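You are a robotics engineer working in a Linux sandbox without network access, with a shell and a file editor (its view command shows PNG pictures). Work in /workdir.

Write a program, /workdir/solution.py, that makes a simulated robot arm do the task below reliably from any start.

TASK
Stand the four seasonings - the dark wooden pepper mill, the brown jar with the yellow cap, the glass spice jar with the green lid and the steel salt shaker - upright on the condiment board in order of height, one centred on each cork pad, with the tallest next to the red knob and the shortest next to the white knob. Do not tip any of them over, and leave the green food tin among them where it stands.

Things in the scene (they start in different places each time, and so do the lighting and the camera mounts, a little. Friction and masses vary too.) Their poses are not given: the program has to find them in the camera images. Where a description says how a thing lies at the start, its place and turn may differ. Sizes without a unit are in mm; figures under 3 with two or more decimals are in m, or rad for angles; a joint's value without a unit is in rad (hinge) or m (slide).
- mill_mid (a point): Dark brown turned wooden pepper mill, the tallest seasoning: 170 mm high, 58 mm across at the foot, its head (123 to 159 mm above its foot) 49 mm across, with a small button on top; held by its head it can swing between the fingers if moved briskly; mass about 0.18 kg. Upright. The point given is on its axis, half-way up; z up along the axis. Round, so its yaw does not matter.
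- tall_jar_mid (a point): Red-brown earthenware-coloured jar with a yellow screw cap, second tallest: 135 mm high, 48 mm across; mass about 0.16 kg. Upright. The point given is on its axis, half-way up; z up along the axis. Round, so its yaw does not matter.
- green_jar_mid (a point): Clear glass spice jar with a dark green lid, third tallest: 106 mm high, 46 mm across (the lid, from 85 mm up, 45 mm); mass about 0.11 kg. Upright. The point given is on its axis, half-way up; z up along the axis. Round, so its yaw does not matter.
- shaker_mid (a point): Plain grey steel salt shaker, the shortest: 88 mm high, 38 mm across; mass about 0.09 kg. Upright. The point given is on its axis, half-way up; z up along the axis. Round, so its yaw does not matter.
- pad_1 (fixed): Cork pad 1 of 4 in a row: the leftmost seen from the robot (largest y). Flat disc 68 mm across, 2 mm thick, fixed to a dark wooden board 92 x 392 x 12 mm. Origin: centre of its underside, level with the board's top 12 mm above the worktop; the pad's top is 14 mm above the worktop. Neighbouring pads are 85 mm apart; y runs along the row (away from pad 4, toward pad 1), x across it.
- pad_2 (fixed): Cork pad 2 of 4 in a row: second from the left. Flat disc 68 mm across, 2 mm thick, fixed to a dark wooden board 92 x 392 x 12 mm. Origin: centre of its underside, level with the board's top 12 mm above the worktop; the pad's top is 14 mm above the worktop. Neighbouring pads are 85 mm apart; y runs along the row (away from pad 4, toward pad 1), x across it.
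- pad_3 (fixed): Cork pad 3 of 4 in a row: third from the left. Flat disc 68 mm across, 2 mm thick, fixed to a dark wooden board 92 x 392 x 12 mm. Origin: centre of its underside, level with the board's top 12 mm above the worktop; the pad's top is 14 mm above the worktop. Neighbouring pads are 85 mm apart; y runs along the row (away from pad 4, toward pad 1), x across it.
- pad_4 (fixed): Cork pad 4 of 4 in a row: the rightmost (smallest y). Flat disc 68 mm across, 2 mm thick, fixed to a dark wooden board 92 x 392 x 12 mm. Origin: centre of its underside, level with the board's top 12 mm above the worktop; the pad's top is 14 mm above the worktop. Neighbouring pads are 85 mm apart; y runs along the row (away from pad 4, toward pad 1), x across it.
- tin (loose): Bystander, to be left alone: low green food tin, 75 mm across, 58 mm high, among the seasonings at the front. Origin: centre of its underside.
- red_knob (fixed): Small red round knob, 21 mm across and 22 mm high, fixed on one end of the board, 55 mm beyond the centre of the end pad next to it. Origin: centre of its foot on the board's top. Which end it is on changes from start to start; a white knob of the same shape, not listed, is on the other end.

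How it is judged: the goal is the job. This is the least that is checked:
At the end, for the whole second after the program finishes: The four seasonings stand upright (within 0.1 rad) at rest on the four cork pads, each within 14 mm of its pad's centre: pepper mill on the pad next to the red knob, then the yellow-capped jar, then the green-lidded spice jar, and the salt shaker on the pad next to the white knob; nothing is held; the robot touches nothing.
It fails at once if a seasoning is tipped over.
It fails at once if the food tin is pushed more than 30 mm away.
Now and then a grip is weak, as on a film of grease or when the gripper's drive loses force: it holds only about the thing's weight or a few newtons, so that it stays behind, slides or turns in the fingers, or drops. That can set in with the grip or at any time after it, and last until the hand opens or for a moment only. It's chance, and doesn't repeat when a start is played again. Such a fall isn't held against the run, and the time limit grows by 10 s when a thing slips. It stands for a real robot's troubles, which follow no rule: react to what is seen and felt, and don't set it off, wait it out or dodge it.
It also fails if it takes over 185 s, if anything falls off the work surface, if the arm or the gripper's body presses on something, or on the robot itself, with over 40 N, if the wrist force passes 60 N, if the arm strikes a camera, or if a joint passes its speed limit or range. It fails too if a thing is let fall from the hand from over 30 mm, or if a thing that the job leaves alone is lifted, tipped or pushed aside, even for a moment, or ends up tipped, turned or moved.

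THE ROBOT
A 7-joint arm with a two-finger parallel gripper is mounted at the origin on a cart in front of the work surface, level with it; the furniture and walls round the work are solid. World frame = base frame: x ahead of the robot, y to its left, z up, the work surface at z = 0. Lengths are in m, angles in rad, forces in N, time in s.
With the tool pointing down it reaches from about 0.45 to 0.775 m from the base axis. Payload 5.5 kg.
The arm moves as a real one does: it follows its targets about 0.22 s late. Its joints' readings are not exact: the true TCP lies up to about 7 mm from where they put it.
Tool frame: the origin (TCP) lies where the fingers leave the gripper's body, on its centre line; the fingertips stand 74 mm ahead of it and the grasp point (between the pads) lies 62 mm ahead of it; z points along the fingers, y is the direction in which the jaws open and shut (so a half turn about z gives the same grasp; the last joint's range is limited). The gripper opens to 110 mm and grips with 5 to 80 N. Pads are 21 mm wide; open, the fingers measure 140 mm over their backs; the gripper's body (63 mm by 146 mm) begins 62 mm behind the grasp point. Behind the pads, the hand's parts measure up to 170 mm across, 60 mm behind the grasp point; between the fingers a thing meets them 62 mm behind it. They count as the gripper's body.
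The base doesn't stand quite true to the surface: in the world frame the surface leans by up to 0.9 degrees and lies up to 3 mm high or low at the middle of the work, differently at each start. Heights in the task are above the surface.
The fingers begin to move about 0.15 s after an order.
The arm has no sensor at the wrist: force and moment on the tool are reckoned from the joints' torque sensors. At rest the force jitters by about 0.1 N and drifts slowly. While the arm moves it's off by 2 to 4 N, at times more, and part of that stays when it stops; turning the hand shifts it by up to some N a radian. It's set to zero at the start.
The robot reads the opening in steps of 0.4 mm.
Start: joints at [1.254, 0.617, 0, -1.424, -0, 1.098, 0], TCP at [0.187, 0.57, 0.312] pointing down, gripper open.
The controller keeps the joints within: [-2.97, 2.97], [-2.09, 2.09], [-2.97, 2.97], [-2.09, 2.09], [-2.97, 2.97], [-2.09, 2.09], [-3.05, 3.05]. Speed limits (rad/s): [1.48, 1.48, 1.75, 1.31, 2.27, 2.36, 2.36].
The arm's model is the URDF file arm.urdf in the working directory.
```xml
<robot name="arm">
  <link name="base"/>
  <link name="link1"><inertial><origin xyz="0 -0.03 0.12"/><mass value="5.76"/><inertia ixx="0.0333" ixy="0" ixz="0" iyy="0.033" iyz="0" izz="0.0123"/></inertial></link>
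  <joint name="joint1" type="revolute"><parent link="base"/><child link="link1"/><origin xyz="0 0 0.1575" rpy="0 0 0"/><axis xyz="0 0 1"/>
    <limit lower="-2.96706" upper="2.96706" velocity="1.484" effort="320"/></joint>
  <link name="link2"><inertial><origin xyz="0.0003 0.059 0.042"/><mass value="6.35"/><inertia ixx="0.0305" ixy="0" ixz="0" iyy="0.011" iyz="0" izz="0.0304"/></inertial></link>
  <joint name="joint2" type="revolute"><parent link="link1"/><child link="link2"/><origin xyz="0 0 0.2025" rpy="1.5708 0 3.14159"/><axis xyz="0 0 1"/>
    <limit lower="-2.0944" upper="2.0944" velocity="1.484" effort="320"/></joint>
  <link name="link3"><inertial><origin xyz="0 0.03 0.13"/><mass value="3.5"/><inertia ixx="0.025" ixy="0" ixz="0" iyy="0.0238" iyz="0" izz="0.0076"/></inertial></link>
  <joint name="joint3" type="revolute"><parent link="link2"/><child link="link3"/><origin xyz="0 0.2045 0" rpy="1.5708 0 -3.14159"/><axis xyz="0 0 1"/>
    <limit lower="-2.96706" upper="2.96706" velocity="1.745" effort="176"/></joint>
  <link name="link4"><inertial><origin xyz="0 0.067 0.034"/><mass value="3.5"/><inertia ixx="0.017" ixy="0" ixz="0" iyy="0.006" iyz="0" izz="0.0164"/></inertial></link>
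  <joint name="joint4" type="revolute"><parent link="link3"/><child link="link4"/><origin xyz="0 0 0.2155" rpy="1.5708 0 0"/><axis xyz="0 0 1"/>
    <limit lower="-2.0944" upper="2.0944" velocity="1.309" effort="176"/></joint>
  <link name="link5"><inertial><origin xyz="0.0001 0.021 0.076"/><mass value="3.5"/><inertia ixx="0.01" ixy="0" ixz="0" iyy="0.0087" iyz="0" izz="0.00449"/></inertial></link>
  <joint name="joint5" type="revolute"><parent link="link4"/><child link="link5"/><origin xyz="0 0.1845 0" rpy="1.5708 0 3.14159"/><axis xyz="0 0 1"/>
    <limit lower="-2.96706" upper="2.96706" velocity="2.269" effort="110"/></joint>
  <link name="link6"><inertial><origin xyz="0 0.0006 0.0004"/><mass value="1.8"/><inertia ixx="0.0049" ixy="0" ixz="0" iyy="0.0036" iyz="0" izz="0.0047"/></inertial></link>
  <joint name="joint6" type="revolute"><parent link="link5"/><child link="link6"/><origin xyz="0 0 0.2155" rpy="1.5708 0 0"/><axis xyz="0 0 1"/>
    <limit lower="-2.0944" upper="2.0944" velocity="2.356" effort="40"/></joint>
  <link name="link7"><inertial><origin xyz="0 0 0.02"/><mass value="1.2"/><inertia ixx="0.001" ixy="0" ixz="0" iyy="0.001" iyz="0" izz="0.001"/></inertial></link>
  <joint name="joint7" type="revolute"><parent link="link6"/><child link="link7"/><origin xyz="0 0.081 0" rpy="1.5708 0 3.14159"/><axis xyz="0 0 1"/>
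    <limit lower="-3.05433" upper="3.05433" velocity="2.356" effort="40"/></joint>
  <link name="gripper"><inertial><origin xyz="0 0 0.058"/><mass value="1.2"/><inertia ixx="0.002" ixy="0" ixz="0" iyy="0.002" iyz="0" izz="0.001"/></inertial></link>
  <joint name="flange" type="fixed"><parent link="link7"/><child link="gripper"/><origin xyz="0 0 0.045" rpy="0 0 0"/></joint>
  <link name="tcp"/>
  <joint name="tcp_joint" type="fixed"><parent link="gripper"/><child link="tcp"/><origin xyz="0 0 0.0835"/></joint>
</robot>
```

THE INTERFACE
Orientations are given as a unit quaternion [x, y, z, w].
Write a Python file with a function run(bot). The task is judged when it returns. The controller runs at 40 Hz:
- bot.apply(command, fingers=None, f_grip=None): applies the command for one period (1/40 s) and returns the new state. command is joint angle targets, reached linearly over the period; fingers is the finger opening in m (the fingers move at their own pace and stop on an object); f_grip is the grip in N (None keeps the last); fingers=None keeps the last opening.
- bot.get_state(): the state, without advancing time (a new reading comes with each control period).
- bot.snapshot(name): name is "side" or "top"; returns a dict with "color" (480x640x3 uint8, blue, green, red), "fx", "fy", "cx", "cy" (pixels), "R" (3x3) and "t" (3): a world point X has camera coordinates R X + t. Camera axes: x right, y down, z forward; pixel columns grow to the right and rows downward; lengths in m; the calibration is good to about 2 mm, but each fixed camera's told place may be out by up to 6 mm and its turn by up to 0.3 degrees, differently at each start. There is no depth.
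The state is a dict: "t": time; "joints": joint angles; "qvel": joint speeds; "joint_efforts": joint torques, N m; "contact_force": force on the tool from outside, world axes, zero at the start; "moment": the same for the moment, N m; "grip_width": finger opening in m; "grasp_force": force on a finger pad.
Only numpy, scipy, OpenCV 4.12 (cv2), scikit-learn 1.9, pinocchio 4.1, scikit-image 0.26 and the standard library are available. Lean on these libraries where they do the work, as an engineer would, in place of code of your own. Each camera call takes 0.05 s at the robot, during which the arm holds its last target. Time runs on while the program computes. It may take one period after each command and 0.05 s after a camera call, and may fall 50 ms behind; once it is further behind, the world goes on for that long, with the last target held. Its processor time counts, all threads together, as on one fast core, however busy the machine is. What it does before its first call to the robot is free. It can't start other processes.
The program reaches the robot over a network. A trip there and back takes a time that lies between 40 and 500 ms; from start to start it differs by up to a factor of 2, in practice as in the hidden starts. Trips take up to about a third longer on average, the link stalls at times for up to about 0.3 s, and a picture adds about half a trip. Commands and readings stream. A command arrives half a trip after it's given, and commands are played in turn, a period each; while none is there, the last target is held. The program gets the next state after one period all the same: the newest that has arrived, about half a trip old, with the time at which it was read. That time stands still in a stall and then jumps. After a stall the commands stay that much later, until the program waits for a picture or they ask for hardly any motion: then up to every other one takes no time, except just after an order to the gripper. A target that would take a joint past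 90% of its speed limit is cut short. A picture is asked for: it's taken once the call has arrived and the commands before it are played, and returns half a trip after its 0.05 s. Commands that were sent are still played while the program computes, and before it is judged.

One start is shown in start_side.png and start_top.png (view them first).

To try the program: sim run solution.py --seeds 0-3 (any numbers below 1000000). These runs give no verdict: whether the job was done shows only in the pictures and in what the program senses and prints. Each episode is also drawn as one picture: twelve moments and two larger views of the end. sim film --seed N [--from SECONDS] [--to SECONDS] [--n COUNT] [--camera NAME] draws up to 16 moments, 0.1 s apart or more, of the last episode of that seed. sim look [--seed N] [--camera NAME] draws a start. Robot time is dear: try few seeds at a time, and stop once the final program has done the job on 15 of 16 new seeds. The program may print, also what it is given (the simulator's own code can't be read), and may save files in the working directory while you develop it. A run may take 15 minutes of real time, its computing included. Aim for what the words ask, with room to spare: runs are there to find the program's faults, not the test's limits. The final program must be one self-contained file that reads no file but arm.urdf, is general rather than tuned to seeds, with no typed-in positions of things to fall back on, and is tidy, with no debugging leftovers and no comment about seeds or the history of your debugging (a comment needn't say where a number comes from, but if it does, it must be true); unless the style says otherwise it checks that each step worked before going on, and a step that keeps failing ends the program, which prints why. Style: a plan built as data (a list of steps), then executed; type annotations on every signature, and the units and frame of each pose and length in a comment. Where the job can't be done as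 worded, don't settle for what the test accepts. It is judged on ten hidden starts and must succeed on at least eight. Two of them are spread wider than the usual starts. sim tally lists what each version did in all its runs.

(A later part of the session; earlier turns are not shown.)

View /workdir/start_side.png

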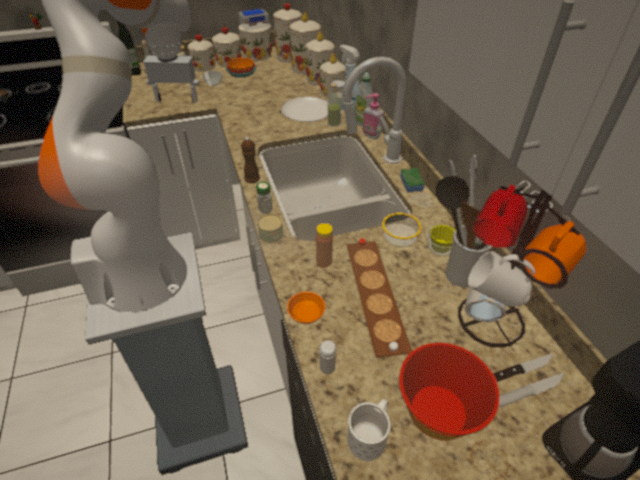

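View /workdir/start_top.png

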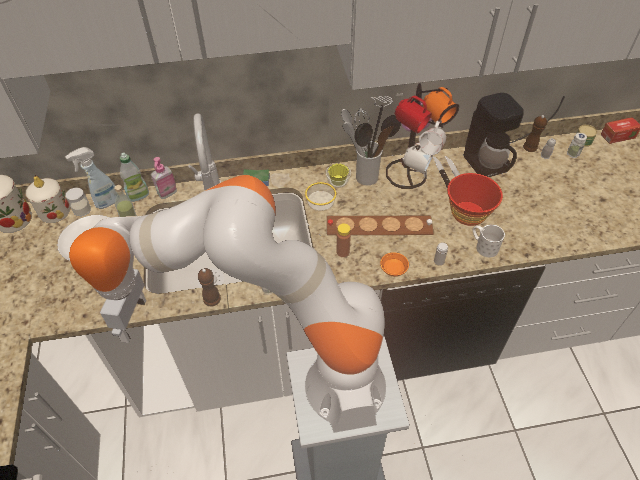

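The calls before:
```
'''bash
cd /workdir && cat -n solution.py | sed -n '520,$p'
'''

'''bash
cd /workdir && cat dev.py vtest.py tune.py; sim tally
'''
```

```text
   520	            self.references[name] = np.median(log_colour(self.first.image[region]), axis=0)
   521	
   522	    def develop(self, shot: dict, state: dict) -> Picture:
   523	        readings = np.array(state["joints"])
   524	        shoulder, elbow, wrist = self.kinematics.skeleton(readings + self.calibration.joint_offsets)
   525	        tcp = self.calibration.tcp(readings)
   526	        flange = circle(tcp.act(np.array([0, 0, -0.066])), 0.042)
   527	        collar = circle(tcp.act(np.array([0, 0, -0.100])), 0.058)
   528	
   529	        def ball(centre: Array, radius: float) -> Array:
   530	            return centre + circle(np.zeros(3), radius) @ self.camera.turn
   531	
   532	        links = [(ball(np.zeros(3), 0.14), ball(shoulder, 0.13)),
   533	                 (ball(shoulder, 0.13), ball(elbow, 0.12)),
   534	                 (ball(elbow, 0.12), ball(wrist, 0.10)),
   535	                 (ball(wrist, 0.10), collar), (collar, flange)]
   536	        arm = silhouette(self.camera, [(np.vstack(link), "arm") for link in links], 2)
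   537	        return Picture(np.float32(shot["color"]), readings, state["grip_width"], arm,
   538	                       self.references)
   539	
   540	    def foot(self, shape: Shape) -> Array:
   541	        """The middle of a thing's underside (m, world)."""
   542	        pixel, level = self.things[shape]
   543	        half = shape.height / 2
   544	        return self.calibration.back_project(pixel, level + half) - [0, 0, half]
   545	
   546	    def feet(self, but: Shape | None = None) -> dict[Shape, Array]:
   547	        """The feet (m, world) of the things known, but for one."""
   548	        return {shape: self.foot(shape) for shape in self.things if shape != but}
   549	
   550	    def note(self, shape: Shape, foot: Array) -> None:
   551	        """Record that a thing stands at foot (m, world)."""
   552	        self.things[shape] = (self.camera.project(foot + [0, 0, shape.height / 2]),
   553	                              self.calibration.height(foot))
   554	
   555	    def board(self) -> Array:
   556	        """The board's x, y, z (m, world) and turn about z (rad)."""
   557	        first, last = (self.calibration.back_project(pixel, PAD_TOP) for pixel in self.end_pads)
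   558	        along = first - last
   559	        return np.r_[(first + last) / 2 - [0, 0, PAD_TOP], np.arctan2(-along[0], along[1])]
   560	
   561	    def pad(self, index: int) -> Array:
   562	        """The centre of the top of a pad (m, world); index 0 is pad 1."""
   563	        return self.calibration.above(board_point(self.board(), 0, PAD_Y[index], 0), PAD_TOP)
   564	
   565	    def off_board(self, points: Array) -> Array:
   566	        """How far (m) points (m, world) lie outside the board's outline; negative inside it."""
   567	        pose = self.board()
   568	        local = (points[..., :3] - pose[:3]) @ Rotation.from_euler("z", pose[3]).as_matrix()
   569	        return (np.abs(local[..., :2]) - BOARD_HALF_SIZE).max(-1)
   570	
   571	    def level(self, point: Array) -> float:
   572	        """The height (m) of the ground below a point (m, world)."""
   573	        return PAD_TOP if self.off_board(point) < 0 else 0.0
   574	
   575	    def patches(self, picture: Picture, feet: dict[Shape, Array]) -> list[Patch]:
   576	        tcp = self.calibration.tcp(picture.readings)
   577	        return scene_patches(self.camera.eye, feet, tcp, picture.width)
   578	
   579	    def covered(self, picture: Picture, but: Shape | None = None, border: int = 3) -> Array:
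   580	        """The pixels taken by the robot and the things known, but for one; border in px."""
   581	        patches = self.patches(picture, self.feet(but))
   582	        return picture.arm | silhouette(self.camera, patches, border)
   583	
   584	    def remember(self, picture: Picture) -> None:
   585	        free = ~self.covered(picture, border=5)
   586	        self.memory[free] = picture.image[free]
   587	        self.remembered |= free
   588	
   589	    def backdrop(self, region: Array) -> Array:
   590	        """The remembered scene, with the gaps in a region filled from their surroundings."""
   591	        gaps = ~self.remembered & grow(region, 8)
   592	        memory = np.clip(self.memory, 0, 255).astype(np.uint8)
   593	        return cv2.inpaint(memory, gaps.astype(np.uint8), 3, cv2.INPAINT_TELEA)
   594	
   595	    def sight_hand(self, picture: Picture) -> None:
   596	        """Fit the hand in the picture and improve the calibration with it."""
   597	        tcp, feet = self.calibration.tcp(picture.readings), self.feet()
   598	
   599	        def model(shift: Array) -> list[Patch]:
   600	            moved = pin.SE3(tcp.rotation, tcp.translation + shift @ self.camera.turn[:2])
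   601	            return scene_patches(self.camera.eye, feet, moved, picture.width)
   602	
   603	        region = silhouette(self.camera, self.patches(picture, {}), 7) & ~picture.arm
   604	        shift = fit(self.camera, picture.image, self.backdrop(region), region, model,
   605	                    np.zeros((1, 2)), np.full(2, 0.0015))
   606	        if np.linalg.norm(shift) > 0.025:
   607	            raise Failure("the hand is not seen where its joints put it")
   608	        pixel = self.camera.project(tcp.translation + shift @ self.camera.turn[:2])
   609	        self.calibration.sightings.append((picture.readings, pixel))
   610	        self.calibration.update()
   611	
   612	    def _fit_thing(self, picture: Picture, shape: Shape, foot: Array, axes: Array,
   613	                   starts: Array) -> Array:
   614	        """The foot (m, world) that fits best, of those reached from foot along two world axes.
   615	
   616	        starts holds the shifts (m) along the axes to begin with.
   617	        """
   618	        others = self.feet(but=shape)
   619	
   620	        def model(shift: Array) -> list[Patch]:
   621	            return self.patches(picture, {**others, shape: foot + shift @ axes})
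   622	
   623	        tried = [patch for shift in starts for patch in round_patches(shape, foot + shift @ axes)]
   624	        region = silhouette(self.camera, tried, 4) & ~picture.arm
   625	        if not region.any():
   626	            raise Failure(f"the arm hides the {shape.name}")
   627	        return foot + fit(self.camera, picture.image, self.backdrop(region), region, model,
   628	                          starts, np.full(2, 0.0015)) @ axes
   629	
   630	    def _match_near(self, picture: Picture, shape: Shape, foot: Array, usable: Array,
   631	                    reach: int) -> tuple[float, Array]:
   632	        """The best match within reach (px) of foot (m, world), and its foot (m, world)."""
   633	        score, shift = match(self.camera, picture, usable, round_patches(shape, foot), reach)
   634	        middle = np.array([0, 0, shape.height / 2])
   635	        pixel = self.camera.project(foot + middle) + shift
   636	        return score, self.calibration.back_project(
   637	            pixel, self.calibration.height(foot + middle)) - middle
   638	
   639	    def _usable(self, picture: Picture, shape: Shape, foot: Array) -> Array:
   640	        """The pixels that show nothing else known, were a thing to stand at foot (m, world)."""
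   641	        own = round_patches(shape, foot)
   642	        colours = [colour for _, colour in own]
   643	        patches = self.patches(picture, {**self.feet(but=shape), shape: foot})
   644	        last = max(i for i, (_, colour) in enumerate(patches) if colour in colours)
   645	        first = min(i for i, (_, colour) in enumerate(patches) if colour in colours)
   646	        behind = patches[:first] + (board_patches(self.board()) if self.level(foot) else [])
   647	        behind = silhouette(self.camera, behind, 1) & ~silhouette(self.camera, own)
   648	        return ~(picture.arm | behind | silhouette(self.camera, patches[last + 1:], 1))
   649	
   650	    def measure(self, picture: Picture, shape: Shape) -> bool:
   651	        """Measure a thing anew close to where it is thought to stand; False if it is not there."""
   652	        foot = self.foot(shape)
   653	        score, foot = self._match_near(picture, shape, foot, self._usable(picture, shape, foot), 6)
   654	        self.scores[shape] = score
   655	        if score < SEEN_SCORE:
   656	            return False
   657	        for _ in range(2):
   658	            foot = self._fit_thing(picture, shape, foot, np.eye(3)[:2], np.zeros((1, 2)))
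   659	        self.note(shape, foot)
   660	        return True
   661	
   662	    def _bare_board(self, picture: Picture, shape: Shape, foot: Array) -> bool:
   663	        """Whether a seeming thing at foot (m, world) is just the board, as it was at the start."""
   664	        outline = silhouette(self.camera, round_patches(shape, foot))
   665	        unchanged = np.abs(picture.image - self.first.image)[outline].mean() < 10
   666	        return bool(unchanged and self.off_board(foot) < shape.radius / 2)
   667	
   668	    def search(self, picture: Picture, shape: Shape) -> bool:
   669	        """Look for an upright thing all over the worktop; False if it is not seen."""
   670	        self.things.pop(shape, None)
   671	        rough = [self._match_near(picture, shape, self.calibration.above(np.array([x, y]), 0.0),
   672	                                  ~picture.arm, 26)
   673	                 for x in np.arange(SEARCH_X[0] + 0.05, SEARCH_X[1], 0.09)
   674	                 for y in np.arange(SEARCH_Y[0] + 0.05, SEARCH_Y[1], 0.10)]
   675	        best_score, best_foot = 0.0, np.zeros(3)
   676	        for _, foot in sorted(rough, key=lambda found: -found[0])[:12]:
   677	            foot = self.calibration.above(foot, self.level(foot))
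   678	            usable = self._usable(picture, shape, foot)
   679	            score, foot = self._match_near(picture, shape, foot, usable, 5)
   680	            within = SEARCH_X[0] < foot[0] < SEARCH_X[1] and SEARCH_Y[0] < foot[1] < SEARCH_Y[1]
   681	            vacant = all(np.linalg.norm(foot - other) > 0.8 * (shape.radius + thing.radius)
   682	                         for thing, other in self.feet().items())
   683	            if within and vacant and score > best_score and not self._bare_board(picture, shape, foot):
   684	                best_score, best_foot = score, foot
   685	        self.scores[shape] = best_score
   686	        if best_score < SEEN_SCORE:
   687	            return False
   688	        self.note(shape, best_foot)
   689	        self.remembered &= ~silhouette(self.camera, round_patches(shape, best_foot), 3)
   690	        return True
   691	
   692	    def slide(self, picture: Picture, shape: Shape, foot: Array) -> float:
   693	        """How far (m) a held thing hangs below the foot (m, world) it should have."""
   694	        across = np.cross(foot - self.camera.eye, [0, 0, 1])
   695	        axes = np.array([across / np.linalg.norm(across), [0, 0, -1]])
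   696	        drops = np.arange(0, shape.height - shape.grip_z + 0.015, 0.004)
   697	        return float(foot[2] - self._fit_thing(picture, shape, foot, axes, np.c_[0 * drops, drops])[2])
   698	
   699	    def find_board(self) -> None:
   700	        """Find the board in the first picture: its middle, then its turn, then a close fit."""
   701	        def attempt(xy: Array, turn: float, reach: int) -> tuple[float, Array]:
   702	            pose = np.r_[self.calibration.above(xy, 0.0), turn]
   703	            score, shift = match(self.camera, self.first, usable, board_patches(pose), reach)
   704	            pixel = self.camera.project(pose[:3]) + shift
   705	            return score, np.r_[self.calibration.back_project(pixel, 0.0), turn]
   706	
   707	        usable = ~self.covered(self.first, border=1)
   708	        found = [attempt(np.array([np.mean(SEARCH_X), y]), turn, 60)
   709	                 for y in np.arange(SEARCH_Y[0] + 0.2, SEARCH_Y[1] - 0.1, 0.15)
   710	                 for turn in np.arange(-0.6, 0.61, 0.1)]
   711	        _, pose = max(found, key=lambda candidate: candidate[0])
   712	        found = [attempt(pose, pose[3] + turn, 30) for turn in np.arange(-0.2, 0.21, 0.04)]
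   713	        score, pose = max(found, key=lambda candidate: candidate[0])
   714	        if score < SEEN_SCORE:
   715	            raise Failure("the board is not seen")
   716	        self._note_board(pose)
   717	
   718	    def fit_board(self) -> None:
   719	        """Fit the board closely in the first picture, leaving out the things in front of it."""
   720	        pose = self.board()
   721	        outline = silhouette(self.camera, board_patches(pose), 4)
   722	        usable = outline & ~self.covered(self.first, border=2)
   723	        surroundings = np.median(self.first.image[grow(outline, 4) & ~outline], axis=0)
   724	        self._note_board(fit(self.camera, self.first.image,
   725	                             np.broadcast_to(surroundings, self.first.image.shape), usable,
   726	                             board_patches, pose[None], np.array([0.0015, 0.0015, 0.002, 0.01])))
   727	
   728	    def _note_board(self, pose: Array) -> None:
   729	        self.end_pads = self.camera.project(
   730	            np.array([board_point(pose, 0, y, PAD_TOP) for y in (PAD_Y[0], PAD_Y[-1])]))
   731	
   732	    def red_knob_at_pad_1(self) -> bool:
   733	        free = ~self.covered(self.first, border=1)
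   734	        redness = []
   735	        for y in (KNOB_Y, -KNOB_Y):
   736	            foot = board_point(self.board(), 0, y, BOARD_TOP)
   737	            knob = silhouette(self.camera, round_patches(KNOB, foot))
   738	            evidence = (self.first.likeness("red") - self.first.likeness("white")) * free
   739	            redness.append(evidence[knob].mean())
   740	        if abs(redness[0] - redness[1]) < 0.1:
   741	            raise Failure("the red knob cannot be told from the white one")
   742	        return bool(redness[0] > redness[1])
   743	
   744	    def survey(self) -> None:
   745	        """Find the board and every thing that shows in the first picture."""
   746	        self.find_board()
   747	        outline = silhouette(self.camera, board_patches(self.board()), 6)
   748	        beside = grow(outline, 14) & ~outline
   749	        self.references["up"] = np.median(log_colour(self.first.image[beside]), axis=0)
   750	        self.first = replace(self.first, _likeness={})
   751	        for shape in (TALL_JAR, MILL, GREEN_JAR, TIN, SHAKER):
   752	            self.search(self.first, shape)
   753	        for shape in (TALL_JAR, MILL, GREEN_JAR, TIN, SHAKER):
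   754	            if shape in self.things or self.search(self.first, shape):
   755	                self.measure(self.first, shape)
   756	        self.fit_board()
   757	
   758	    def _look_up(self, values: Array, points: Array) -> Array:
   759	        """The mean of a picture's values round the pixels of points (m, world)."""
   760	        pixels = self.camera.project(points).astype(np.float32)
< truncated lines 242-476 >
...   ground = vision.calibration.above((start + goal) / 2, 0.0)[2]
   996	    needed = np.full(paths.shape[:2], -np.inf)
   997	    knobs = [(KNOB, board_point(vision.board(), 0, y, BOARD_TOP)) for y in (KNOB_Y, -KNOB_Y)]
   998	    for other, foot in [*vision.feet(but=shape).items(), *knobs]:
   999	        for part in hand_parts(shape.grip_width) + [(0.0, shape.radius, -hang)]:
  1000	            over = foot[2] + other.height + MARGIN - part[2]
  1001	            needed = np.maximum(needed, np.where(gap(paths, part, other, foot) < MARGIN, over, 0))
  1002	    unseen = [other.height + MARGIN for other in SEASONINGS
  1003	              if other != shape and other not in vision.things]
  1004	    level = np.maximum(needed.max(1), ground + max([CARRY_HEIGHT] + unseen) + hang)
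  1005	    needed = np.maximum(needed, ground + PAD_TOP + 0.008 + hang)
  1006	    ceiling = CUPBOARD_Z + 3 * np.maximum(CUPBOARD_X - paths[..., 0], 0)
  1007	    paths[..., 2] = np.minimum(level[:, None], ceiling)
  1008	
  1009	    steps = np.linalg.norm(np.diff(paths[..., :2], axis=1), axis=-1)
  1010	    firm = vision.firm_ground(paths[:, 1:, :3] * [1, 1, 0] + [0, 0, ground])
  1011	    firm *= np.abs(vision.off_board(paths[:, 1:])) > shape.radius
  1012	    low, high = np.minimum(start, goal)[:2] - [0.15, 0.03], np.maximum(start, goal)[:2] + 0.03
  1013	    allowed = (np.all((needed <= ceiling) & (np.abs(last_joint(paths)) < 3.0), axis=1)
  1014	               & np.all((paths[..., :2] > low) & (paths[..., :2] < high), axis=(1, 2)))
  1015	    if not allowed.any():
  1016	        raise Failure("there is no free way to the pad")
  1017	    rims = paths[:, 1:, None, :3] + circle(np.array([0, 0, -hang]), shape.radius + MARGIN)[::4]
  1018	    crockery = vision.crockery(rims.reshape(len(paths), -1, 3)).reshape(rims.shape[:3]).max(-1)
  1019	    cost = (steps * (1 + 3 * (1 - firm) + 5 * crockery)).sum(1) + 25 * level
  1020	    return paths[np.argmin(np.where(allowed, cost, np.inf))]
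  1021	
  1022	
  1023	def resting_places(path: Array, shape: Shape, origin: Array, vision: Vision) -> Array:
  1024	    """Below which poses (m, rad, world) a thing taken from origin (m, world) can be put down."""
  1025	    ground = np.array([vision.calibration.above(pose, 0.0) for pose in path])
  1026	    rims = ground[:, None] + circle(np.zeros(3), shape.radius)[::3]
  1027	    good = vision.firm_ground(rims).min(1) > 0.8
  1028	    good &= vision.off_board(ground) > shape.radius + MARGIN
  1029	    for other, foot in vision.feet(but=shape).items():
  1030	        for part in hand_parts(shape.grip_width + 2 * JAW_GAP):
  1031	            good &= gap(path, part, other, foot) > MARGIN
  1032	    return good | (np.linalg.norm((ground - origin)[:, :2], axis=1) < 0.008)
  1033	
  1034	
  1035	# ------------------------------------------------------------------------------------------ the job
  1036	
  1037	@dataclass(frozen=True)
  1038	class Step:
  1039	    """One entry of the plan: a method of Job, and the seasoning it is applied to."""
  1040	    action: Callable[[Job, Shape], None]
  1041	    shape: Shape
  1042	    back: int = 0  # how many entries to go back by when it fails
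  1043	
  1044	
  1045	class Job:
  1046	    """The actions that the plan is made of. Each raises Failure if it did not work."""
  1047	
  1048	    def __init__(self, bot: Any, kinematics: Kinematics) -> None:
  1049	        self.bot = bot
  1050	        self.vision = Vision(kinematics, bot.snapshot("side"), bot.get_state())
  1051	        self.calibration = self.vision.calibration
  1052	        self.arm = Arm(bot, self.calibration)
  1053	        self.lookout = self.arm.pose  # the start pose, in which the arm hides none of the work
  1054	        self.vision.survey()
  1055	        pads = range(4) if self.vision.red_knob_at_pad_1() else range(3, -1, -1)
  1056	        self.pad_of = dict(zip(SEASONINGS, pads))
  1057	        # About the thing held:
  1058	        self.hang = 0.0                    # m from the grasp point down to its foot
  1059	        self.origin = np.zeros(3)          # where its foot stood (m, world)
  1060	        self.gripped_at = self.arm.target  # joint readings (rad)
  1061	
  1062	    def _look(self) -> Picture:
  1063	        self.arm.settle()
  1064	        shot = self.bot.snapshot("side")
  1065	        return self.vision.develop(shot, self.bot.get_state())
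  1066	
  1067	    def _rise(self) -> None:
  1068	        self.arm.move_to_z(self.calibration.above(self.arm.pose, TRAVEL_HEIGHT)[2])
  1069	
  1070	    def _travel(self, pose: Array) -> None:
  1071	        """Take the empty hand to travel height above a pose (m, rad, world)."""
  1072	        self.arm.move(np.r_[self.calibration.above(pose, TRAVEL_HEIGHT), pose[3]], TRAVEL_SPEED)
  1073	
  1074	    def _hover(self, shape: Shape, z: float, width: float) -> Array:
  1075	        """Bring the hand, open by width (m), above a thing and measure the two in one picture.
  1076	
  1077	        Returns the pose (m, rad, world) z (m) above the thing's foot.
  1078	        """
  1079	        if shape not in self.vision.things:
  1080	            self.arm.move(self.lookout, TRAVEL_SPEED)
  1081	            picture = self._look()
  1082	            if not (self.vision.search(picture, shape) and self.vision.measure(picture, shape)):
  1083	                raise Failure("it is nowhere to be seen standing")
  1084	            self.vision.remember(picture)
  1085	        self.arm.set_opening(width)
  1086	        self._travel(roomiest_pose(self.vision.foot(shape) + [0, 0, z], width, shape, self.vision))
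  1087	        self.arm.await_opening()
  1088	        self._measure(shape)
  1089	        return roomiest_pose(self.vision.foot(shape) + [0, 0, z], width, shape, self.vision)
  1090	
  1091	    def _measure(self, shape: Shape) -> None:
  1092	        picture = self._look()
  1093	        self.vision.sight_hand(picture)
  1094	        if not self.vision.measure(picture, shape):
  1095	            del self.vision.things[shape]
  1096	            raise Failure("it does not stand where it should")
  1097	        self.vision.remember(picture)
  1098	
  1099	    def _check_load(self, shape: Shape) -> float:
  1100	        """See that the thing is still held; returns how far (m) it has slid since the last look."""
  1101	        picture = self._look()
  1102	        if not self.arm.holding():
  1103	            raise Failure("it slipped out of the fingers")
  1104	        slide = self.vision.slide(picture, shape, self.arm.pose[:3] - [0, 0, self.hang])
  1105	        if slide > SLIDE_TOLERANCE:
  1106	            self.hang += slide
  1107	        return slide
  1108	
  1109	    def _put_down(self, shape: Shape) -> Array | None:
  1110	        """Stand the thing held on the ground below it and let go.
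  1111	
  1112	        Returns the joint readings (rad) at the touch, or None if a weak grip kept it from being felt.
  1113	        """
  1114	        pose = self.arm.pose
  1115	        foot = self.calibration.above(pose, self.vision.level(pose))
  1116	        doubt = SLIDE_TOLERANCE + 2 * self.calibration.height_doubt(foot, self.arm.target)
  1117	        self.arm.move_to_z(min(pose[2], foot[2] + self.hang + doubt))
  1118	        touch = self.arm.feel_down(foot[2] + self.hang - doubt)
  1119	        self.arm.settle()
  1120	        self._let_go()
  1121	        self.vision.note(shape, foot)
  1122	        return touch
  1123	
  1124	    def _let_go(self) -> None:
  1125	        self.arm.set_opening(min(self.arm.state["grip_width"] + 2 * JAW_GAP, 0.11))
  1126	        self.arm.await_opening()
  1127	
  1128	    def _miss(self, shape: Shape) -> float:
  1129	        """How far (m) a thing stands from the centre of its pad."""
  1130	        offset = self.vision.foot(shape) - self.vision.pad(self.pad_of[shape])
  1131	        return float(np.linalg.norm(offset[:2]))
  1132	
  1133	    def sound(self, shape: Shape) -> None:
  1134	        """Touch a lid with the fingertips, which tells how high the worktop lies beneath it."""
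  1135	        z = shape.height + FINGERTIP - GRASP_POINT
  1136	        pose = self._hover(shape, z, 0.008)
  1137	        doubt = 0.003 + 3 * self.calibration.height_doubt(pose, self.arm.target)
  1138	        self.arm.move(np.r_[pose[:2], self.arm.pose[2], pose[3]], TRAVEL_SPEED)
  1139	        self.arm.move_to_z(pose[2] + doubt)
  1140	        touch = self.arm.feel_down(pose[2] - doubt)
  1141	        if touch is None:
  1142	            raise Failure("its lid is not felt")
  1143	        self._rise()
  1144	        self.calibration.touches.append((touch, self.vision.things[shape][1] + z + GRASP_POINT))
  1145	        self.calibration.update()
  1146	
  1147	    def pick(self, shape: Shape) -> None:
  1148	        """Grasp a seasoning, lift it and see that it has come along."""
  1149	        pose = self._hover(shape, shape.grip_z, shape.grip_width + 2 * JAW_GAP)
  1150	        self.arm.move(np.r_[pose[:2], self.arm.pose[2], pose[3]], TRAVEL_SPEED)
  1151	        self.arm.move(pose, LIFT_SPEED)
  1152	        self.arm.settle(0.002)
  1153	        self.arm.grip(shape.grip_width)
  1154	        self.hang, self.origin = shape.grip_z, self.vision.foot(shape)
  1155	        self.gripped_at = np.array(self.arm.state["joints"])
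  1156	        del self.vision.things[shape]
  1157	        self.arm.move_to_z(pose[2] + 0.025)
  1158	        slide = self._check_load(shape)
  1159	        if slide > SLIDE_TOLERANCE or self.arm.faltered:
  1160	            raise Failure(f"the grip is weak (slid {1000 * max(slide, 0):.0f} mm)")
  1161	
  1162	    def carry(self, shape: Shape) -> None:
  1163	        """Bring the seasoning held above its pad, stopping to look if the grip falters."""
  1164	        goal = roomiest_pose(self.vision.pad(self.pad_of[shape]) + [0, 0, self.hang],
  1165	                             shape.grip_width + 2 * JAW_GAP, shape, self.vision)
  1166	        for _ in range(MAX_TRIES):
  1167	            path = carry_path(self.arm.pose, goal, shape, self.hang, self.vision)
  1168	            stops = resting_places(path, shape, self.origin, self.vision)
  1169	            self.arm.faltered = False
  1170	            self.arm.move(path[0], LIFT_SPEED)
  1171	            arrived = self.arm.follow(path, CARRY_SPEED, stops)
  1172	            slide = self._check_load(shape)
  1173	            if arrived:
  1174	                return
  1175	            if resting_places(self.arm.pose[None], shape, self.origin, self.vision)[0]:
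  1176	                raise Failure(f"the grip gave way (slid {1000 * max(slide, 0):.0f} mm)")
  1177	        raise Failure("the grip keeps giving way")
  1178	
  1179	    def place(self, shape: Shape) -> None:
  1180	        """Stand the seasoning held on its pad, let go, and see that it stands centred."""
  1181	        unshifted = self.arm.force == GRIP_FORCE and self.hang == shape.grip_z
  1182	        touch = self._put_down(shape)
  1183	        self._rise()
  1184	        if touch is not None and unshifted:
  1185	            rise = PAD_TOP - self.vision.level(self.origin)
  1186	            self.calibration.transfers.append((self.gripped_at, touch, rise))
  1187	        self._measure(shape)
  1188	        print(f"{shape.name}: {1000 * self._miss(shape):.1f} mm from its pad's centre")
  1189	        if self._miss(shape) > PLACE_TOLERANCE:
  1190	            raise Failure("it stands off centre")
  1191	
  1192	    def recover(self, shape: Shape) -> None:
  1193	        """After a failure: put down what is held, open the fingers and get clear."""
  1194	        if self.arm.holding():
  1195	            self._put_down(shape)
  1196	        else:
  1197	            self._let_go()
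  1198	        self._rise()
  1199	
  1200	    def misplaced(self) -> list[Shape]:
  1201	        """Step back and look: the seasonings that do not stand centred on their pads."""
  1202	        self.arm.move(self.lookout, TRAVEL_SPEED)
  1203	        picture = self._look()
  1204	        for shape in SEASONINGS:
  1205	            if not self.vision.measure(picture, shape):
  1206	                del self.vision.things[shape]
  1207	        return [shape for shape in SEASONINGS
  1208	                if shape not in self.vision.things or self._miss(shape) > PLACE_TOLERANCE]
  1209	
  1210	
  1211	def moves(shape: Shape) -> list[Step]:
  1212	    return [Step(Job.pick, shape), Step(Job.carry, shape, back=1), Step(Job.place, shape, back=2)]
  1213	
  1214	
  1215	def make_plan(vision: Vision) -> list[Step]:
  1216	    """Sound the lids in plain view, then move the seasonings, the nearest to the camera first.
  1217	
  1218	    That order uncovers any that is hidden, and clears the way for the far ones.
  1219	    """
  1220	    distance = {shape: np.linalg.norm(foot - vision.camera.eye)
  1221	                for shape, foot in vision.feet().items()}
  1222	    order = sorted(SEASONINGS, key=lambda shape: distance.get(shape, np.inf))
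  1223	    early = [shape for shape in reversed(order) if shape.flat_top and shape in distance
  1224	             and vision.scores[shape] > CLEAR_SCORE]
  1225	    plan = [Step(Job.sound, shape) for shape in early]
  1226	    for shape in order:
  1227	        if shape.flat_top and shape not in early:
  1228	            plan.append(Step(Job.sound, shape))
  1229	        plan += moves(shape)
  1230	    return plan
  1231	
  1232	
  1233	def execute(job: Job, plan: list[Step]) -> None:
  1234	    """Carry the plan out, going back over a step that fails, up to MAX_TRIES times a seasoning."""
  1235	    index, failures = 0, Counter()
  1236	    while index < len(plan):
  1237	        step = plan[index]
  1238	        try:
  1239	            step.action(job, step.shape)
  1240	            index += 1
  1241	        except Failure as failure:
  1242	            reason = f"{step.action.__name__} {step.shape.name}: {failure}"
  1243	            print(f"at {job.arm.state['t']:.0f} s, {reason}")
  1244	            job.recover(step.shape)
  1245	            failures[step.shape] += 1
  1246	            if failures[step.shape] == MAX_TRIES:
  1247	                raise Failure(f"{MAX_TRIES} failures, the last in {reason}") from failure
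  1248	            index -= step.back
  1249	
  1250	
  1251	def run(bot: Any) -> None:
  1252	    cv2.setNumThreads(1)
  1253	    try:
  1254	        job = Job(bot, Kinematics())
  1255	        plan = make_plan(job.vision)
  1256	        for _ in range(MAX_TRIES):
  1257	            execute(job, plan)
  1258	            plan = [step for shape in job.misplaced() for step in moves(shape)]
  1259	            if not plan:
  1260	                print("Done: the four seasonings are seen standing on their pads.")
  1261	                return
  1262	        raise Failure("the seasonings do not stay on their pads")
  1263	    except Failure as failure:
  1264	        print(f"Stopped: {failure}")
```

```text
import sys,time,pickle,traceback,numpy as np
sys.path.insert(0,'.')
import types
S=types.ModuleType('solution'); sys.modules['solution']=S; exec(compile(open('solution.py').read(),'solution.py','exec'),S.__dict__)
class W:
    def __init__(s,b): s.b=b; s.log=[]; s.shots=[]; s.ev=[]
    def apply(s,c,fingers=None,f_grip=None):
        st=s.b.apply(c,fingers=fingers,f_grip=f_grip); s.log.append((np.array(c),fingers,st)); return st
    def get_state(s): return s.b.get_state()
    def snapshot(s,n):
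        d=s.b.snapshot(n); s.shots.append(dict(side=d,s=s.b.get_state(),top=s.b.snapshot('top'))); return d
def run(bot):
    w=W(bot); T=lambda: bot.get_state()['t']; J=[]
    def wrap(cls,name,fmt):
        f=getattr(cls,name)
        def g(self,*a,**k):
            t=T(); i=len(w.log)
            if cls is S.Job and not J: J.append(self)
            r=f(self,*a,**k); w.ev.append((name,i,len(w.log)))
            print('%5.1f +%.1f %s %s'%(t,T()-t,name,fmt(self,a,r))); return r
        g.__name__=name; setattr(cls,name,g)
    for n in ('sound','pick','carry','place'): wrap(S.Job,n,lambda s,a,r:a[0].name)
    wrap(S.Arm,'feel_down',lambda s,a,r:'none' if r is None else 'above lowest %.4f'%(s._pose_at(r)[2]-a[0]))
    wrap(S.Arm,'grip',lambda s,a,r:'%.4f %.1fN'%(s.held_width,s.state['grasp_force']))
    wrap(S.Vision,'slide',lambda s,a,r:'%.4f'%r)
    wrap(S.Vision,'measure',lambda s,a,r:'%s %.2f %s'%(a[1].name[:5],s.scores[a[1]],s.foot(a[1]).round(4)))
    top0=bot.snapshot('top')
    try: S.run(w)
    except Exception: traceback.print_exc(file=sys.stdout)
    top=bot.snapshot('top')
    c=J[0].calibration if J else None
    if c: print('misfit',c._misfit(c.errors/c.SPREAD).round(1).tolist())
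    name='data/r%s.pkl'%abs(int(w.shots[0]['side']['t'][0]*1e6)); print(name)
    pickle.dump(dict(log=w.log,shots=w.shots,ev=w.ev,top=top,top0=top0,sight=c and c.sightings,touch=c and c.touches,transfers=c and c.transfers),open(name,'wb'))
import os; os.environ['OPENBLAS_NUM_THREADS']='1'
import sys,time,pickle,numpy as np,cv2
import solution as S
from multiprocessing import Pool
cv2.setNumThreads(1)
q0=np.array([1.254,0.6173,0,-1.4244,0,1.0983,0])
def load():
    L=pickle.load(open('data/looks.pkl','rb'))
    for i in range(8): L[str(i)]=pickle.load(open(f'data/s{i}.pkl','rb'))[0][0]['side']
    return L
L=load()
def one(k):
    d=L[k];t=time.time();v=S.Vision(S.Kinematics(),d,dict(joints=q0,grip_width=.11));s=k
    try: v.survey()
    except S.Failure as e: return k+str(e),d['color'][110:430,220:440],{},None
    t=time.time()-t; th=dict(v.things);ep=v.end_pads.copy(); b=v.board(); im=d['color'].copy(); cols={}
    r=v.red_knob_at_pad_1(); s+=' %.1fs '%t
    F=v.first._log_image
    pt=S.board_patches(b)+v.patches(v.first,v.feet());cn=S.colours_of(pt);A=S.draw(v.camera,pt,cn,S.Window(np.array([0,0]),np.array([640,480])))
    for i,c in enumerate(cn):
        m=A[...,i]>max(.5,.85*A[...,i].max())
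        if m.any(): cols[c if 'knob' not in c else ('red' if ('-' in c)!=r else 'white')]=F[m]
    cols['worktop']=F[S.silhouette(v.camera,S.board_patches(b),14)&~S.silhouette(v.camera,pt,5)]
    cols={c:x-v.references[S.COLOURS[c][0]] for c,x in cols.items() if c in S.COLOURS}
    im=cv2.resize(im,None,fx=2,fy=2)
    for j,sh in enumerate(S.SEASONINGS+(S.TIN,)):
        if sh in th:
            ft=v.foot(sh); 
            for z in (0,sh.height): cv2.circle(im,tuple(((v.camera.project(ft+[0,0,z])+.5)*2).astype(int)),3,[(255,0,0),(0,0,255),(0,255,0),(255,0,255),(255,255,0)][j],-1)
        v.search(v.first,sh); sc=v.scores[sh]
        # runner-up: blank the thing out
        v.things=dict(th); al=0
        if sh in th:
            arm=v.first.arm; v.first.arm=arm|S.silhouette(v.camera,S.round_patches(sh,ft),2); v.search(v.first,sh); al=v.scores[sh]; v.first.arm=arm; v.things=dict(th)
        s+=' | %s %.2f/%.2f %s'%(sh.name[:3],sc,al,'(%.2f %5.2f)'%(*ft[:2],) if sh in th else '---UNSEEN---')
    v.things=dict(th)
    for sh in sorted((a for a in th if a!=S.TIN),key=lambda a:v.foot(a)[1]):
        try:
            p=S.roomiest_pose(v.foot(sh)+[0,0,sh.grip_z],sh.grip_width+.034,sh,v); pd=v.pad(S.SEASONINGS.index(sh) if r else 3-S.SEASONINGS.index(sh))
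            g=S.roomiest_pose(pd+[0,0,sh.grip_z],sh.grip_width+.034,sh,v); path=S.carry_path(p,g,sh,sh.grip_z,v); q=q0.copy(); q[0]=np.arctan2(p[1],p[0]); q[6]=q[0]-np.pi/2-p[3]
            for z in np.r_[np.linspace(p+[0,0,.215-p[2],0],p,5),path,np.linspace(g,g+[0,0,.215-g[2],0],9)]: q=v.kinematics.solve(z,q)
            s+=' y%.1f/%.1f h%.0f'%(p[3],g[3]-b[3],(path[:,2].max()-sh.grip_z)*1e3)
            cv2.polylines(im,[(v.camera.project(path[:,:3]*[1,1,0])*2).astype(np.int32)],False,(255,128,0),2)
            e=np.array([np.cos(p[3]),np.sin(p[3]),0])*.085; cv2.polylines(im,[(v.camera.project(p[:3]+[0,0,.05]+[e,-e])*2).astype(np.int32)],False,(0,255,255),2)
            v.note(sh,pd)
        except S.Failure as e: s+=' FAIL %s %s'%(sh.name,e)
    for i in range(4): cv2.circle(im,tuple(((v.camera.project(v.pad(i))+.5)*2).astype(int)),3,(0,0,255) if i==(0 if r else 3) else (255,255,255),-1)
    im=cv2.resize(im[220:860,440:880],None,fx=.5,fy=.5,interpolation=cv2.INTER_AREA); cv2.putText(im,k,(170,20),0,.6,(0,255,255),2)
    return s,im,cols,({a.name:b for a,b in th.items()},ep)
if __name__=='__main__':
    R=Pool(4).map(one,list(L))
    for r in R: print(r[0])
    pickle.dump({k:r[3] for k,r in zip(L,R)},open('data/det.pkl','wb'))
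    for c in sorted({c for r in R for c in r[2]}):
        X=np.vstack([r[2][c][np.random.randint(len(r[2][c]),size=100)] for r in R if c in r[2]]); lo,me,hi=np.percentile(X,[10,50,90],axis=0)
        print(c,((lo+hi)/2).round(2),((hi-lo)/2.56).round(2))
    ims=[r[1] for r in R]
    for n,o in (('a',0),('b',28)): cv2.imwrite(f'pics/{n}.png',np.vstack([np.hstack(ims[o+i:o+i+7]) for i in range(0,28,7)]))
import os; os.environ['OPENBLAS_NUM_THREADS']='1'
import pickle,numpy as np,cv2,solution as S,vtest,inspect
from dataclasses import replace
from multiprocessing import Pool
src=inspect.getsource(S.match)
V={}
for lit in ((.035,.022,.07),(.05,.032,.09)):
  for nm,f,low in (('a',.75,0),('b',1.,0),('c',1.,1),('d',.85,1)):
    V[nm+str(lit[0])]=(lit,f,low)
def one(k):
    cv2.setNumThreads(1); S.SEEN_SCORE=.4; out={}
    v=S.Vision(S.Kinematics(),vtest.L[k],dict(joints=vtest.q0,grip_width=.11));v.survey();th=dict(v.things)
    for n,(lit,f,low) in V.items():
        s=src.replace('0.75 *','%f *'%f)
        if low: s=s.replace("                left =","                beside &= np.arange(len(share))[:, None] >= np.median(np.nonzero(beside)[0])\n                left =")
        exec(s,S.__dict__); S.COLOURS['steel lit']=('up',(.24,-.1,.335),lit)
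        for sh in (S.SHAKER,S.MILL,S.GREEN_JAR):
            if sh!=S.SHAKER and lit[0]>.04: continue
            v.things=dict(th); p=replace(v.first,_likeness={}); t=np.nan
            if sh in th:
                ft=v.foot(sh); t=v._match_near(p,sh,ft,v._usable(p,sh,ft),3)[0]; p.arm=p.arm|S.silhouette(v.camera,S.round_patches(sh,ft),2)
            v.search(p,sh); out[sh.name[:3],n]=(t,v.scores[sh])
    exec(src,S.__dict__); S.COLOURS['steel lit']=('up',(.24,-.1,.335),(.04,.025,.07))
    return out
R=Pool(4).map(one,list(vtest.L))
for key in sorted(R[0]):
    a=np.array([r[key] for r in R]); print(key,'true',np.sort(a[:,0])[:5].round(2),'false',np.sort(a[:,1])[::-1][:5].round(2))
version 1, probe.py: 1 runs, on seeds 0; peak wrist force 0 N, highest fall 0 mm, largest shift of a thing to be left alone 0 mm
version 2, probe.py: 1 runs, on seeds 0; peak wrist force 3 N, highest fall 0 mm, largest shift of a thing to be left alone 0 mm
version 3, probe.py: 7 runs, on seeds 1-7; peak wrist force 4 N, highest fall 0 mm, largest shift of a thing to be left alone 0 mm
version 4, dev.py: 1 runs, on seeds 0; peak wrist force 39 N, highest fall 0 mm, largest shift of a thing to be left alone 0 mm
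version 5, dev.py: 4 runs, on seeds 1-4; peak wrist force 23 N, highest fall 0 mm, largest shift of a thing to be left alone 0 mm
version 6, dev.py: 6 runs, on seeds 5-10; peak wrist force 22 N, highest fall 0 mm, largest shift of a thing to be left alone 0 mm
The program as it stands hasn't run.
```

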